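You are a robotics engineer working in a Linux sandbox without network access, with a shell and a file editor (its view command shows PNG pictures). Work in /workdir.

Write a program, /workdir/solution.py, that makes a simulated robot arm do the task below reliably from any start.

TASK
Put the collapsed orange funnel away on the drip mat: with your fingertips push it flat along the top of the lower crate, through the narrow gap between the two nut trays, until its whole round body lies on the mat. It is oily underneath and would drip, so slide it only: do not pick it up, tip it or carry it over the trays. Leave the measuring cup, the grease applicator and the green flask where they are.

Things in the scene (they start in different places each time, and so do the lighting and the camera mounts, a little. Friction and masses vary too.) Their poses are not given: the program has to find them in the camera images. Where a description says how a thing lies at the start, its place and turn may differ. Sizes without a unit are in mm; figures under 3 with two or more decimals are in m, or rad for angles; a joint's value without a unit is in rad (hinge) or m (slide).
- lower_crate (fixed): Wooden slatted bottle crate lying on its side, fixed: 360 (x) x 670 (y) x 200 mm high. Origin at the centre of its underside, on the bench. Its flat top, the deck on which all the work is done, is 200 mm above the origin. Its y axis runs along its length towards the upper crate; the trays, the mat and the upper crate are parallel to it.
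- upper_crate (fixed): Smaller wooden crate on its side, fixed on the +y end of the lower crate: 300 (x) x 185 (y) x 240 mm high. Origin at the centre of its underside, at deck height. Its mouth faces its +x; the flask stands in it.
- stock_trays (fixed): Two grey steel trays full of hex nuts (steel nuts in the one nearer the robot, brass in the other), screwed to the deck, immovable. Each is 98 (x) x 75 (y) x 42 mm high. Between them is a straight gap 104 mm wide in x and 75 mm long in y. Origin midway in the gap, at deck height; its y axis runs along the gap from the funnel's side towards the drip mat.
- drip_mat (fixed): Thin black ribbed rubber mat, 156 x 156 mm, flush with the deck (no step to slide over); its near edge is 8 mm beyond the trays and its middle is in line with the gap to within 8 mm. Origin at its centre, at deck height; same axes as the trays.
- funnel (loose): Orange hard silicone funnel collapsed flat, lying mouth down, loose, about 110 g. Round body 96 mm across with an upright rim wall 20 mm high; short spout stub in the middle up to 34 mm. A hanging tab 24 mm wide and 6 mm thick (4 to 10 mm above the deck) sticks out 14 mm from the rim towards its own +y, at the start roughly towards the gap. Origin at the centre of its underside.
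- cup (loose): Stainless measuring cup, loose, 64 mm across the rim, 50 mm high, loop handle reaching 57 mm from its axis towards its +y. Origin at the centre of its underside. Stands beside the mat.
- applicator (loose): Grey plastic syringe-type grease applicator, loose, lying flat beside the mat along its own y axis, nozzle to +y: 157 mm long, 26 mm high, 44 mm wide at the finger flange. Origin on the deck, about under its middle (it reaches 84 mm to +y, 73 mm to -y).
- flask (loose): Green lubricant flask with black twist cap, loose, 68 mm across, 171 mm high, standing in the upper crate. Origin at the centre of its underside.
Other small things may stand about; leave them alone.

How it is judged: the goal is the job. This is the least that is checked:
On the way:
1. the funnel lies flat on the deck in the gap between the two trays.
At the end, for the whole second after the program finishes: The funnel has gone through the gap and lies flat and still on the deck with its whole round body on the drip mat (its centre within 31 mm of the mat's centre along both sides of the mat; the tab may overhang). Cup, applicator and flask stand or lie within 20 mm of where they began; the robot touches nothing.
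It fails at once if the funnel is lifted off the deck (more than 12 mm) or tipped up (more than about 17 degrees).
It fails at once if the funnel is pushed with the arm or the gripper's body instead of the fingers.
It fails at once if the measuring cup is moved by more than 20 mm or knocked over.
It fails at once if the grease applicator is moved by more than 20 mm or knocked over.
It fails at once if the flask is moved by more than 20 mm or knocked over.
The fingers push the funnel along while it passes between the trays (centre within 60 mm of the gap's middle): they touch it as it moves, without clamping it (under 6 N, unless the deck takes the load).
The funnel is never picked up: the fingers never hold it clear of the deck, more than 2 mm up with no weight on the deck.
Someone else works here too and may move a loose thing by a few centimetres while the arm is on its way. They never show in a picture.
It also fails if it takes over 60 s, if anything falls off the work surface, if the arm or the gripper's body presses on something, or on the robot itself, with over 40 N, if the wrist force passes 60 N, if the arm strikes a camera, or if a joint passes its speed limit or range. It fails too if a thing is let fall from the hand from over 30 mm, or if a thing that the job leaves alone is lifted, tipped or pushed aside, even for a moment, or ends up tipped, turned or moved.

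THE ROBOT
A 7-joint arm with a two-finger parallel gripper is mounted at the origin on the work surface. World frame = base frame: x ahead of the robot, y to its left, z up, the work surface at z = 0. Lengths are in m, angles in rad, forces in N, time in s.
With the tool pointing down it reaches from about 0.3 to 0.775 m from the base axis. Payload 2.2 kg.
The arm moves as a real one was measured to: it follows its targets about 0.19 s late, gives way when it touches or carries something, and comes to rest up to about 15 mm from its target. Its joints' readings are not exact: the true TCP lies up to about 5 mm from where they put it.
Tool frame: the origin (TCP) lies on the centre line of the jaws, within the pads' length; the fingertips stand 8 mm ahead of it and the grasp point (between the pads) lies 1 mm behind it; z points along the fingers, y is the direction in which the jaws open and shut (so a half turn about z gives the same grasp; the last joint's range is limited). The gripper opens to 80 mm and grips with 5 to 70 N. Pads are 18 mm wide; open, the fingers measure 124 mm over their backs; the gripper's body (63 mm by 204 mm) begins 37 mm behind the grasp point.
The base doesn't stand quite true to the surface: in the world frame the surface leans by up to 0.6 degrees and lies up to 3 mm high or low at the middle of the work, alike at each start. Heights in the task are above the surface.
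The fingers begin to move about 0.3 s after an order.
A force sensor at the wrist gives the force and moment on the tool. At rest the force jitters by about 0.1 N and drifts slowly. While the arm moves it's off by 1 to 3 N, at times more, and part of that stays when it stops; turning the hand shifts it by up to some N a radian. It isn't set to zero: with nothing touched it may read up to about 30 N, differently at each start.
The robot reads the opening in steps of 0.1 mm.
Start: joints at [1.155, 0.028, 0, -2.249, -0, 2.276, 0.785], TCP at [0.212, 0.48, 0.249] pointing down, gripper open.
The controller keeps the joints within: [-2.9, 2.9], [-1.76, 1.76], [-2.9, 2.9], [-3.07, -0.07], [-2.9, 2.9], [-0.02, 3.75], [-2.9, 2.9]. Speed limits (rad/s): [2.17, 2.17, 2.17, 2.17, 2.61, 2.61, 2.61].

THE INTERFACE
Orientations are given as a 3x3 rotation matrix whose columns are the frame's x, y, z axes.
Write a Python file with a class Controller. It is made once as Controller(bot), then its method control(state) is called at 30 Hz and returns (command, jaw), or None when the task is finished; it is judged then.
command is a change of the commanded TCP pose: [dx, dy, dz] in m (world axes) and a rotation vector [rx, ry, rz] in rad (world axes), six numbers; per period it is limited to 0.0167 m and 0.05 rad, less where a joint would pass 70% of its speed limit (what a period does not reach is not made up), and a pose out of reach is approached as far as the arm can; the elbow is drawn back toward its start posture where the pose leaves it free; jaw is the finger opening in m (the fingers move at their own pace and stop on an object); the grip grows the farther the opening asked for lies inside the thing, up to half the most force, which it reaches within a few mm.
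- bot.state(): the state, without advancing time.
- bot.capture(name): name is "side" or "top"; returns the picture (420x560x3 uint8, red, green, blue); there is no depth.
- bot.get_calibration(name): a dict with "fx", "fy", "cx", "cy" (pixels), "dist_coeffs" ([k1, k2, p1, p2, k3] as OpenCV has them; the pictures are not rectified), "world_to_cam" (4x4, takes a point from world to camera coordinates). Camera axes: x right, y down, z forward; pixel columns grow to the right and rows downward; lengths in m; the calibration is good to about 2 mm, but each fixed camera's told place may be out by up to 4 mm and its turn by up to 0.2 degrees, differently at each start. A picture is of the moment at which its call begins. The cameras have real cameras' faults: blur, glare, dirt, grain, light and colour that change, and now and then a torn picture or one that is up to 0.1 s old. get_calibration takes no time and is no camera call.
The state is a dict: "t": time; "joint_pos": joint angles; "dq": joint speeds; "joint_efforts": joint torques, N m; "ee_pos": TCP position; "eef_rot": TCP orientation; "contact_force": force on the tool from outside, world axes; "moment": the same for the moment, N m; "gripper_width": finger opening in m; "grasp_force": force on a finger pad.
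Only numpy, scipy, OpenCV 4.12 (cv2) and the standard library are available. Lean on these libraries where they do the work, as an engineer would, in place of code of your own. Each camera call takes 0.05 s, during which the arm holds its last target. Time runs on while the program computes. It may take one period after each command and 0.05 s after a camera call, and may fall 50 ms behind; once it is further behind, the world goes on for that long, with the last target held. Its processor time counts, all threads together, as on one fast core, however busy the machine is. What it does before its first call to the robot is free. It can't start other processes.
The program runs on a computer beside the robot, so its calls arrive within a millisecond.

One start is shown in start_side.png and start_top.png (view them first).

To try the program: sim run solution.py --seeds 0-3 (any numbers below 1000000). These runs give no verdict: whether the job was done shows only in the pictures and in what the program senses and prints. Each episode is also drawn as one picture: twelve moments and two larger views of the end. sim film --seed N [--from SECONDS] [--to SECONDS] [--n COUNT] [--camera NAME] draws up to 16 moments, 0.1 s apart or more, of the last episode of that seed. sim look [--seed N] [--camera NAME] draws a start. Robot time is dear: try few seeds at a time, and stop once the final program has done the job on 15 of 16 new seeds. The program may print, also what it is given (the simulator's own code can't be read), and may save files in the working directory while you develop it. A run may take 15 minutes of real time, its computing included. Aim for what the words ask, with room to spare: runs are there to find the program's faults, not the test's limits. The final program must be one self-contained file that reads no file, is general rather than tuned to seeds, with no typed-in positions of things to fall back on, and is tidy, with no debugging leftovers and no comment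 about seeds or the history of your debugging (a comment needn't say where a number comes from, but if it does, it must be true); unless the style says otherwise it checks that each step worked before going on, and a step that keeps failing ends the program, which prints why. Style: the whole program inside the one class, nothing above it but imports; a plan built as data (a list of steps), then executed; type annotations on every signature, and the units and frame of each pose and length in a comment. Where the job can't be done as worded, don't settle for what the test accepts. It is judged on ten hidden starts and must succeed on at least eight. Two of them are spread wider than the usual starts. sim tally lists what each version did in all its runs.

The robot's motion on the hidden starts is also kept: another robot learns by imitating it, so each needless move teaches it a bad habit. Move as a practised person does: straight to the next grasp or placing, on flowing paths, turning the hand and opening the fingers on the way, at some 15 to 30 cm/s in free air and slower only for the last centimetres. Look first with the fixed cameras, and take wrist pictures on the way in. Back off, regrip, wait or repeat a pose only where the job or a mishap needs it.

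View /workdir/start_side.png

View /workdir/start_top.png

```bash
cd /workdir; ls -la; sim --help; nproc; python3 -c "import numpy,scipy,cv2;print(numpy.__version__,scipy.__version__,cv2.__version__)"
```

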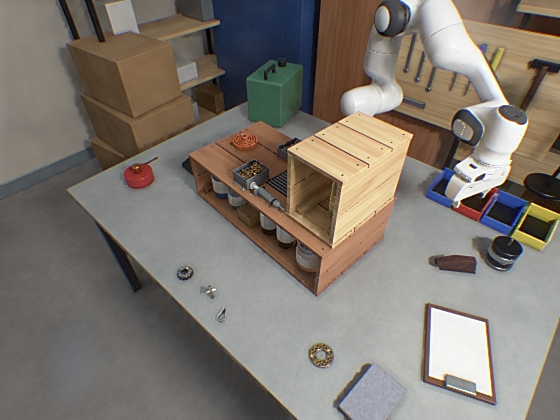

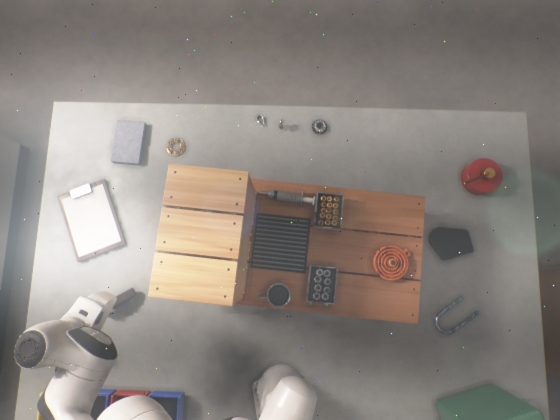

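```text
total 588
drwxr-xr-x  3 agent agent   4096 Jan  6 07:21 .
drwxr-xr-x 23 root  root    4096 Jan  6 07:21 ..
drwxr-xr-x  2 agent agent   4096 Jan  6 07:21 pics
-rw-r--r--  1 agent agent 342582 Jan  1  1970 start_side.png
-rw-r--r--  1 agent agent 242022 Jan  1  1970 start_top.png
usage: sim [-h] {run,look,film,tally} ...

positional arguments:
  {run,look,film,tally}

options:
  -h, --help            show this help message and exit
4
2.3.5 1.16.1 4.12.0
```

```bash
cd /workdir; for c in run look film tally; do sim $c --help; done; ls pics; python3 -c "
import cv2
for n in ['top','side']:
    im=cv2.imread(f'start_{n}.png'); 
    c=im[150:340,140:440] if n=='top' else im[100:300,170:420]
    cv2.imwrite(f'/tmp/{n}.png',cv2.resize(c,None,fx=4,fy=4,interpolation=cv2.INTER_CUBIC))
"
```

View /tmp/top.png

View /tmp/side.png

```text
usage: sim run [-h] [--seeds SEEDS] [--film] program

positional arguments:
  program

options:
  -h, --help     show this help message and exit
  --seeds SEEDS
  --film
usage: sim look [-h] [--seed SEED] [--camera CAMERA]

options:
  -h, --help       show this help message and exit
  --seed SEED
  --camera CAMERA
usage: sim film [-h] [--seed SEED] [--from START] [--to STOP] [--n N]
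                [--camera CAMERA]

options:
  -h, --help       show this help message and exit
  --seed SEED
  --from START
  --to STOP
  --n N
  --camera CAMERA
usage: sim tally [-h] [program]

positional arguments:
  program

options:
  -h, --help  show this help message and exit
```

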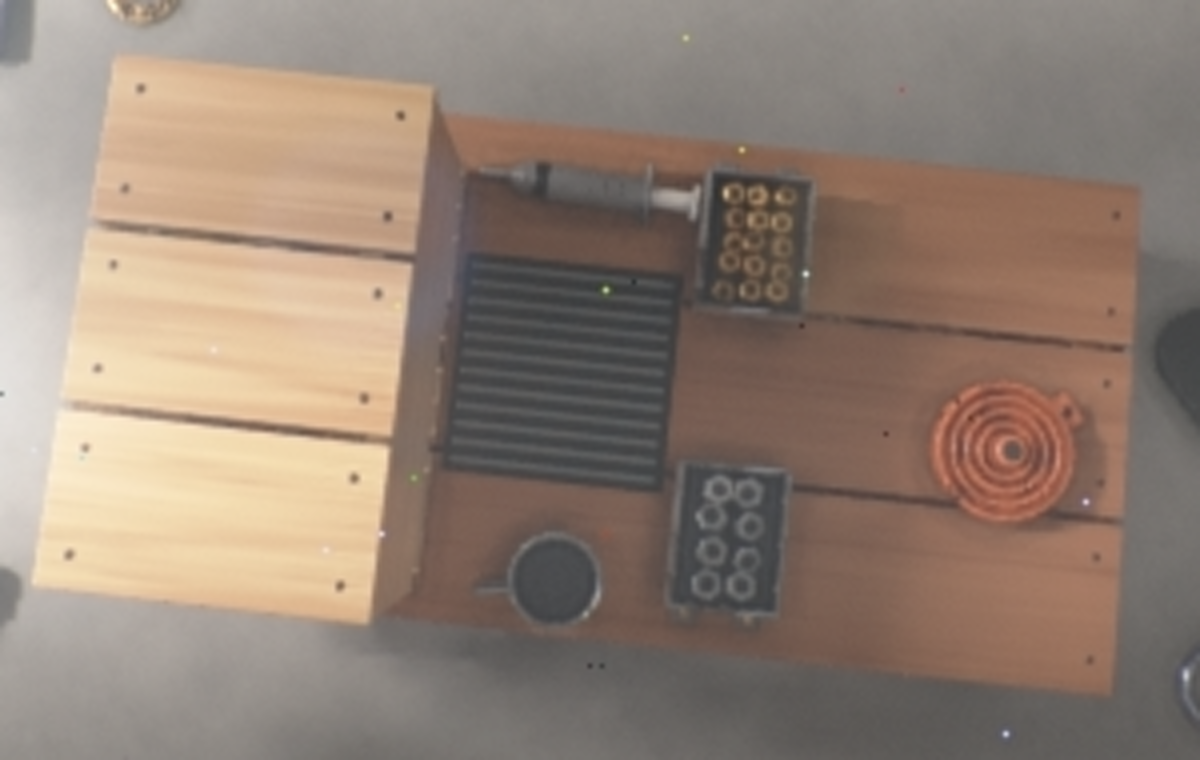

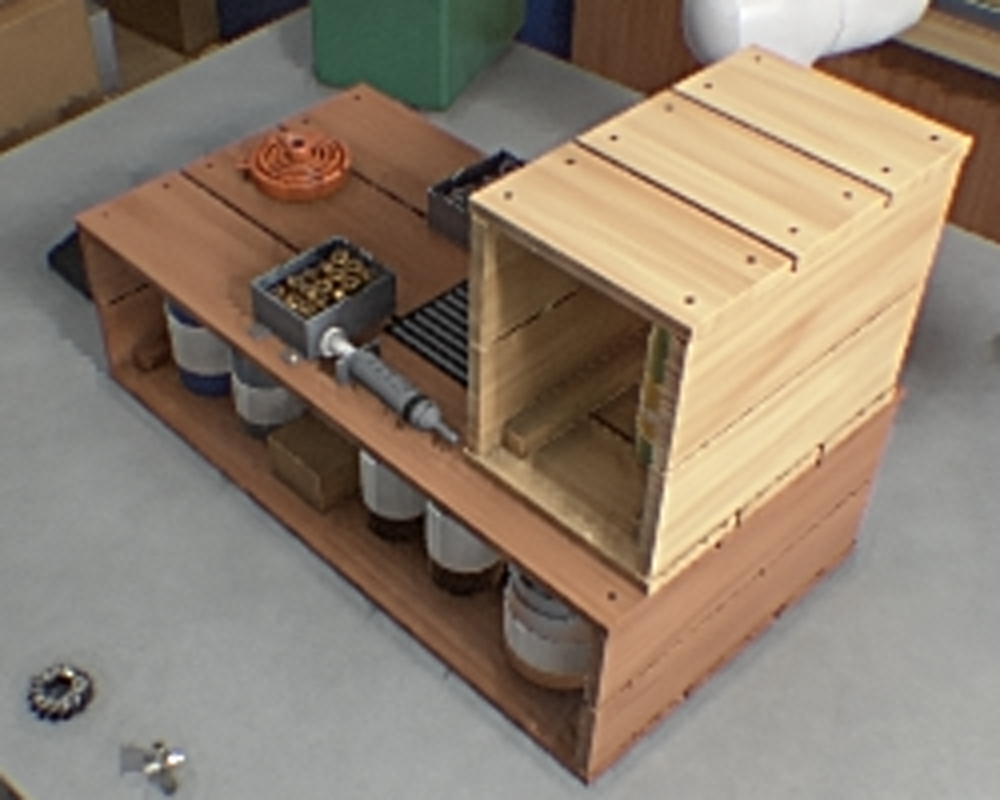

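```bash
cd /workdir; mkdir -p dev data; cat > dev/grab.py <<'E'
import numpy as np, pickle, time, os
class Controller:
    def __init__(s,bot):
        d={'state':bot.state()}
        for n in ['top','side']:
            d[n]=[bot.capture(n) for _ in range(3)]; d[n+'_cal']=bot.get_calibration(n)
        k=len(os.listdir('data'))
        pickle.dump(d,open(f'data/g{k:02d}_{time.time_ns()}.pkl','wb'))
        print(k,d['state'],d['top_cal'],d['side_cal'])
    def control(s,st): return None
E
time sim run dev/grab.py --seeds 0-1; ls data pics
```

```text
seed 0: ran (1.6 s)
  peaks (forces smoothed over 0.04 s; joint_speed as a share of its limit): {'wrist_N': 0.04, 'joint_speed': 0.0}
  printed:
    1 {'t': 0.0, 'joint_pos': array([ 1.15489675e+00,  2.73040891e-02,  1.05713609e-04, -2.25132037e+00,
            1.47880678e-08,  2.27642270e+00,  7.85405884e-01]), 'dq': array([-1.29426575e-03, -8.21719499e-04, -1.02437042e-03,  4.95419150e-05,
            4.22403336e-04,  1.82793731e-03,  4.17270051e-04]), 'joint_efforts': array([ 2.17268774e-03, -2.91064940e+01,  6.01142838e-02,  2.13392165e+01,
            4.76534884e-01,  2.39727862e+00,  7.44419561e-02]), 'ee_pos': array([0.21166211, 0.47937624, 0.24824706]), 'eef_rot': array([[ 4.03923462e-01,  9.14792349e-01, -8.91978272e-04],
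           [ 9.14790134e-01, -4.03924447e-01, -2.01299319e-03],
           [-2.20176259e-03, -2.87774584e-06, -9.99997576e-01]]), 'contact_force': array([  3.78671413,   7.35827771, -12.33023162]), 'moment': array([ 0.1696637 , -0.22805927, -0.08556034]), 'grasp_force': 0.0, 'gripper_width': 0.080454} {'fx': 380.52, 'fy': 380.03, 'cx': 282.44875, 'cy': 209.47375, 'dist_coeffs': array([-5.412e-02,  6.110e-02, -9.800e-04, -9.000e-05, -2.060e-02]), 'world_to_cam': array([[-5.88056601e-03, -9.99954069e-01,  7.56831165e-03,
             1.11528959e-03],
           [-9.86131362e-01,  4.54360254e-03, -1.65904469e-01,
             5.62475418e-01],
           [ 1.65862461e-01, -8.43896166e-03, -9.86112787e-01,
             1.19236732e+00],
           [ 0.00000000e+00,  0.00000000e+00,  0.00000000e+00,
             1.00000000e+00]])} {'fx': 344.40875, 'fy': 343.95374999999996, 'cx': 277.53999999999996, 'cy': 210.83, 'dist_coeffs': array([-0.04968,  0.05976, -0.0006 ,  0.00123, -0.02101]), 'world_to_cam': array([[-0.69041488,  0.7233279 ,  0.01113748,  0.37754826],
           [ 0.4923458 ,  0.48111154, -0.72534633, -0.16477856],
           [-0.53002161, -0.49530641, -0.68829402,  1.52717736],
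           [ 0.        ,  0.        ,  0.        ,  1.        ]])}
seed 1: ran (1.6 s)
  peaks (forces smoothed over 0.04 s; joint_speed as a share of its limit): {'wrist_N': 0.04, 'joint_speed': 0.0}
  printed:
    0 {'t': 0.0, 'joint_pos': array([ 1.15490038e+00,  2.73074134e-02,  1.00654849e-04, -2.25132399e+00,
            1.03948974e-06,  2.27643229e+00,  7.85398714e-01]), 'dq': array([-0.00111046, -0.00035491,  0.00137378,  0.00113695,  0.00058019,
            0.00087383,  0.00077739]), 'joint_efforts': array([ 5.45835173e-03, -2.90820455e+01,  7.18675501e-02,  2.13683196e+01,
            4.98313263e-01,  2.40666854e+00,  7.40591589e-02]), 'ee_pos': array([0.21166284, 0.47937626, 0.24824459]), 'eef_rot': array([[ 4.03918822e-01,  9.14794398e-01, -8.91494379e-04],
           [ 9.14792189e-01, -4.03919805e-01, -2.01029947e-03],
           [-2.19910293e-03, -3.53430235e-06, -9.99997582e-01]]), 'contact_force': array([ 1.11793028, -6.95766998, -3.1779739 ]), 'moment': array([-0.0739182 ,  0.0216667 , -0.08687246]), 'grasp_force': 0.0, 'gripper_width': 0.080454} {'fx': 380.52, 'fy': 380.03, 'cx': 282.44875, 'cy': 209.47375, 'dist_coeffs': array([-5.412e-02,  6.110e-02, -9.800e-04, -9.000e-05, -2.060e-02]), 'world_to_cam': array([[-0.01995448, -0.99979732,  0.00267333,  0.02193236],
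           [-0.98451933,  0.0191837 , -0.17422305,  0.56130505],
           [ 0.17413645, -0.00610847, -0.98470259,  1.2125415 ],
           [ 0.        ,  0.        ,  0.        ,  1.        ]])} {'fx': 344.40875, 'fy': 343.95374999999996, 'cx': 277.53999999999996, 'cy': 210.83, 'dist_coeffs': array([-0.04968,  0.05976, -0.0006 ,  0.00123, -0.02101]), 'world_to_cam': array([[-0.6662064 ,  0.74548063, -0.02068027,  0.35580416],
           [ 0.52743989,  0.45138522, -0.71976284, -0.18983593],
           [-0.52723448, -0.4904182 , -0.69391194,  1.54312931],
           [ 0.        ,  0.        ,  0.        ,  1.        ]])}
2 run
data:
g00_1799220105328555377.pkl
g01_1799220105374321524.pkl

pics:

real	0m7.966s
user	0m0.035s
sys	0m0.016s
```

```bash
cd /workdir; cat > dev/grab.py <<'E'
import numpy as np, pickle
class Controller:
    def __init__(s,bot):
        d={'state':bot.state()}
        for n in ['top','side']:
            d[n]=[bot.capture(n) for _ in range(3)]; d[n+'_cal']=bot.get_calibration(n)
        k='%.6f'%abs(d['top_cal']['world_to_cam'][1,3])
        pickle.dump(d,open(f'data/{k}.pkl','wb'))
        print('ID',k)
    def control(s,st): return None
E
mv data/g01* data/s0.pkl; mv data/g00* data/s1.pkl
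sim run dev/grab.py --seeds 2-17 > /tmp/o; awk '/^seed/{s=$2; sub(":","",s)} /ID/{print "mv data/"$2".pkl data/s"s".pkl"}' /tmp/o | sh; ls data
cat > dev/lib.py <<'E'
import numpy as np, cv2, pickle
def load(s): return pickle.load(open(f'/workdir/data/s{s}.pkl','rb'))
def proj(cal,P):
    T=cal['world_to_cam']; K=np.array([[cal['fx'],0,cal['cx']],[0,cal['fy'],cal['cy']],[0,0,1]])
    return cv2.projectPoints(np.asarray(P,float).reshape(-1,3),cv2.Rodrigues(T[:3,:3])[0],T[:3,3],K,cal['dist_coeffs'])[0].reshape(-1,2)
def ortho(im,cal,z,x0=.25,x1=.8,y0=-.45,y1=.35,res=.001):
    xs=np.arange(x1,x0,-res); ys=np.arange(y1,y0,-res)
    X,Y=np.meshgrid(xs,ys,indexing='ij')
    uv=proj(cal,np.stack([X,Y,0*X+z],-1)).reshape(*X.shape,2).astype(np.float32)
    return cv2.remap(im,uv,None,cv2.INTER_CUBIC)
E
cd dev; python3 -c "
from lib import *
o=[]
for s in range(18):
    d=load(s); im=ortho(d['top'][0],d['top_cal'],.2,res=.00125); cv2.putText(im,str(s),(5,25),0,1,(255,0,0),2); o.append(im)
for k in range(2):
  cv2.imwrite(f'/tmp/m{k}.png',np.vstack([np.hstack(o[k*9+i*3:k*9+i*3+3]) for i in range(3)])[...,::-1])
"
```

View /tmp/m0.png

View /tmp/m1.png

```text
s0.pkl
s1.pkl
s10.pkl
s11.pkl
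s12.pkl
s13.pkl
s14.pkl
s15.pkl
s16.pkl
s17.pkl
s2.pkl
s3.pkl
s4.pkl
s5.pkl
s6.pkl
s7.pkl
s8.pkl
s9.pkl
```

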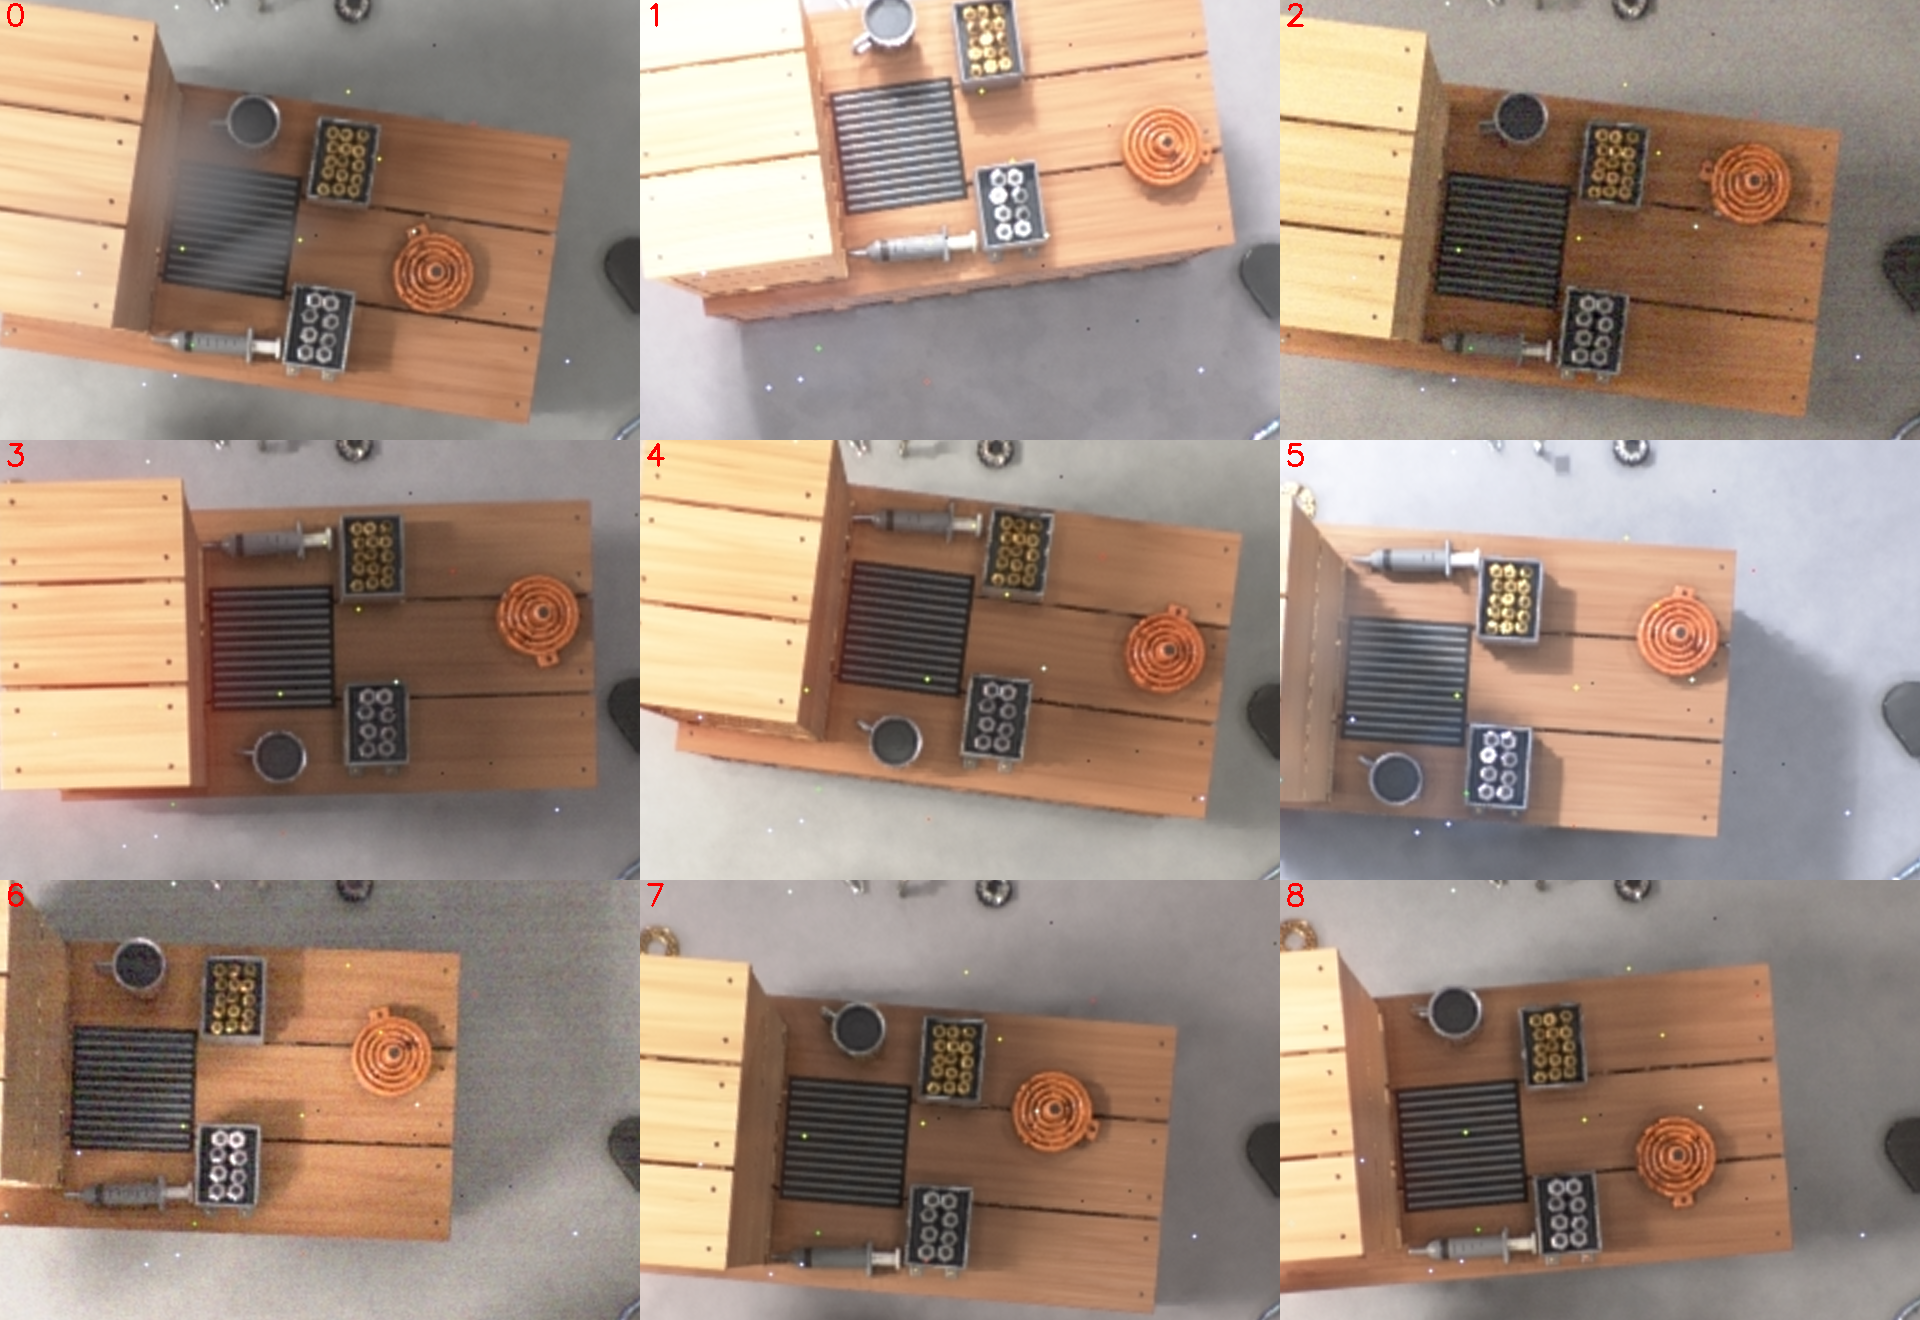

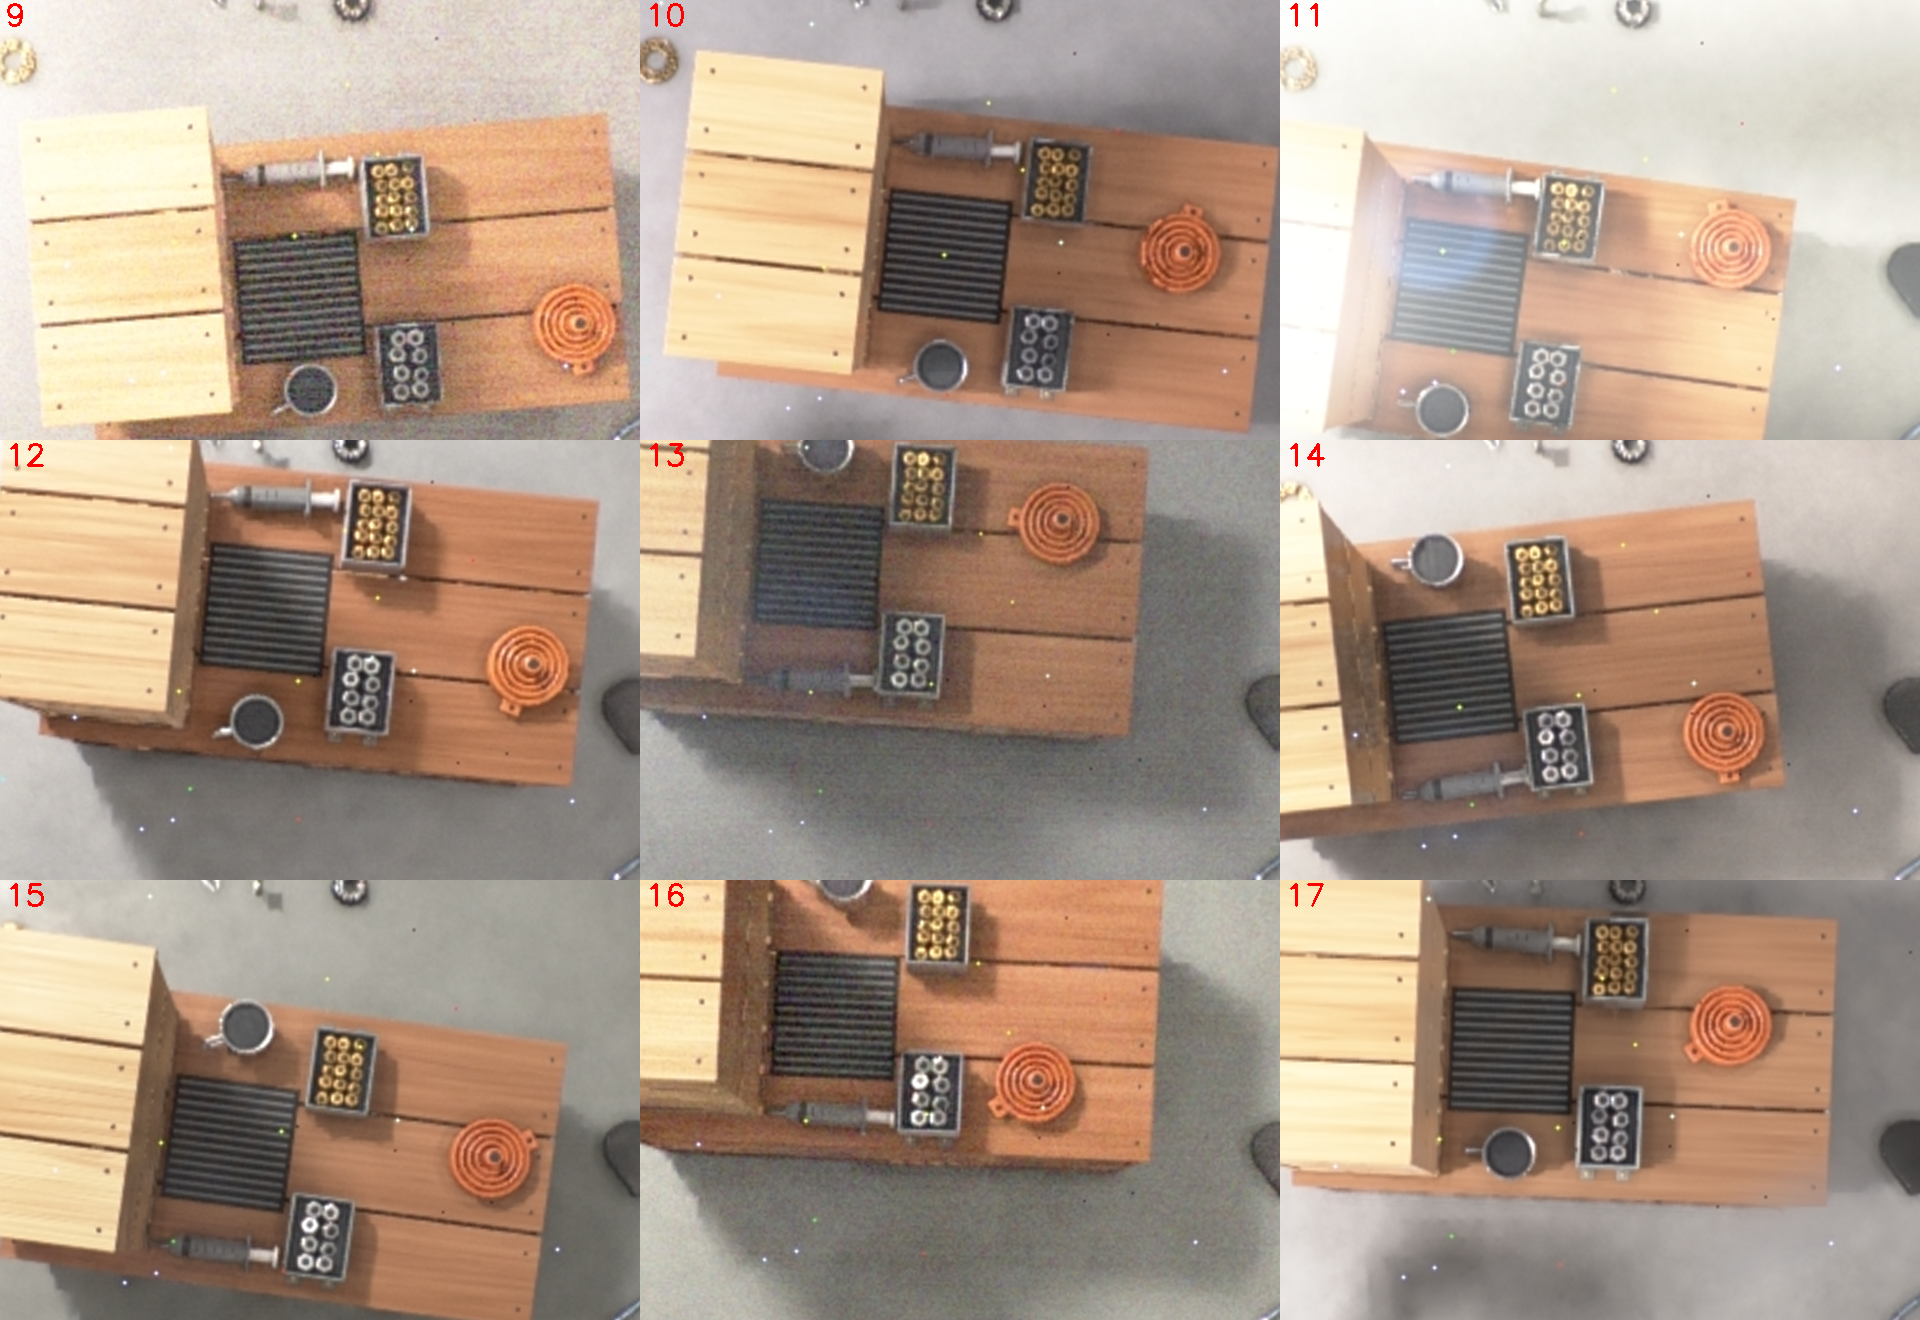

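```bash
cd /workdir/dev; cat > v1.py <<'E'
from lib import *
px={0:(433,270),1:(523,146),2:(470,183),3:(538,175),4:(524,210),5:(397,193),6:(391,175),7:(411,231),8:(395,276),9:(574,324),10:(540,252),11:(450,248),12:(527,225),13:(418,83),14:(443,292),15:(489,278),16:(395,202),17:(450,145)}
A=[];B=[];C=[]
for s,(u,v) in px.items():
    d=load(s); x=.8-v*.00125;y=.35-u*.00125
    T=d['top_cal']['world_to_cam'];c=-T[:3,:3].T@T[:3,3]
    x+= (c[0]-x)*.018/1.07; y+=(c[1]-y)*.018/1.07
    if s<3: T=d['side_cal']['world_to_cam'];print(c,-T[:3,:3].T@T[:3,3])
    a=ortho(d['top'][0],d['top_cal'],.218,x-.08,x+.08,y-.08,y+.08,.0005)[:320,:320]
    b=ortho(d['side'][0],d['side_cal'],.218,x-.08,x+.08,y-.08,y+.08,.0005)[:320,:320]
    f=cv2.GaussianBlur(a.astype(np.float32),(0,0),2)+5; l=np.log(f); g=(l[...,0]-l[...,1])-.6*(l[...,1]-l[...,2])
    g=cv2.normalize(g,None,0,255,cv2.NORM_MINMAX).astype(np.uint8)
    A.append(a);B.append(b);C.append(np.dstack([g]*3))
for n,L in zip('abc',(A,B,C)): cv2.imwrite(f'/tmp/{n}.png',np.vstack([np.hstack(L[i*6:i*6+6]) for i in range(3)])[...,::-1])
E
python3 v1.py
```

View /tmp/a.png

View /tmp/b.png

View /tmp/c.png

```text
[0.35691223 0.00862192 1.26911741] [1.15122996 0.5626064  0.92742059]
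[0.34190565 0.01856678 1.29172639] [1.15075704 0.57722274 0.94151714]
[0.35158521 0.03649553 1.29468942] [1.14650165 0.58004225 0.96290941]
```

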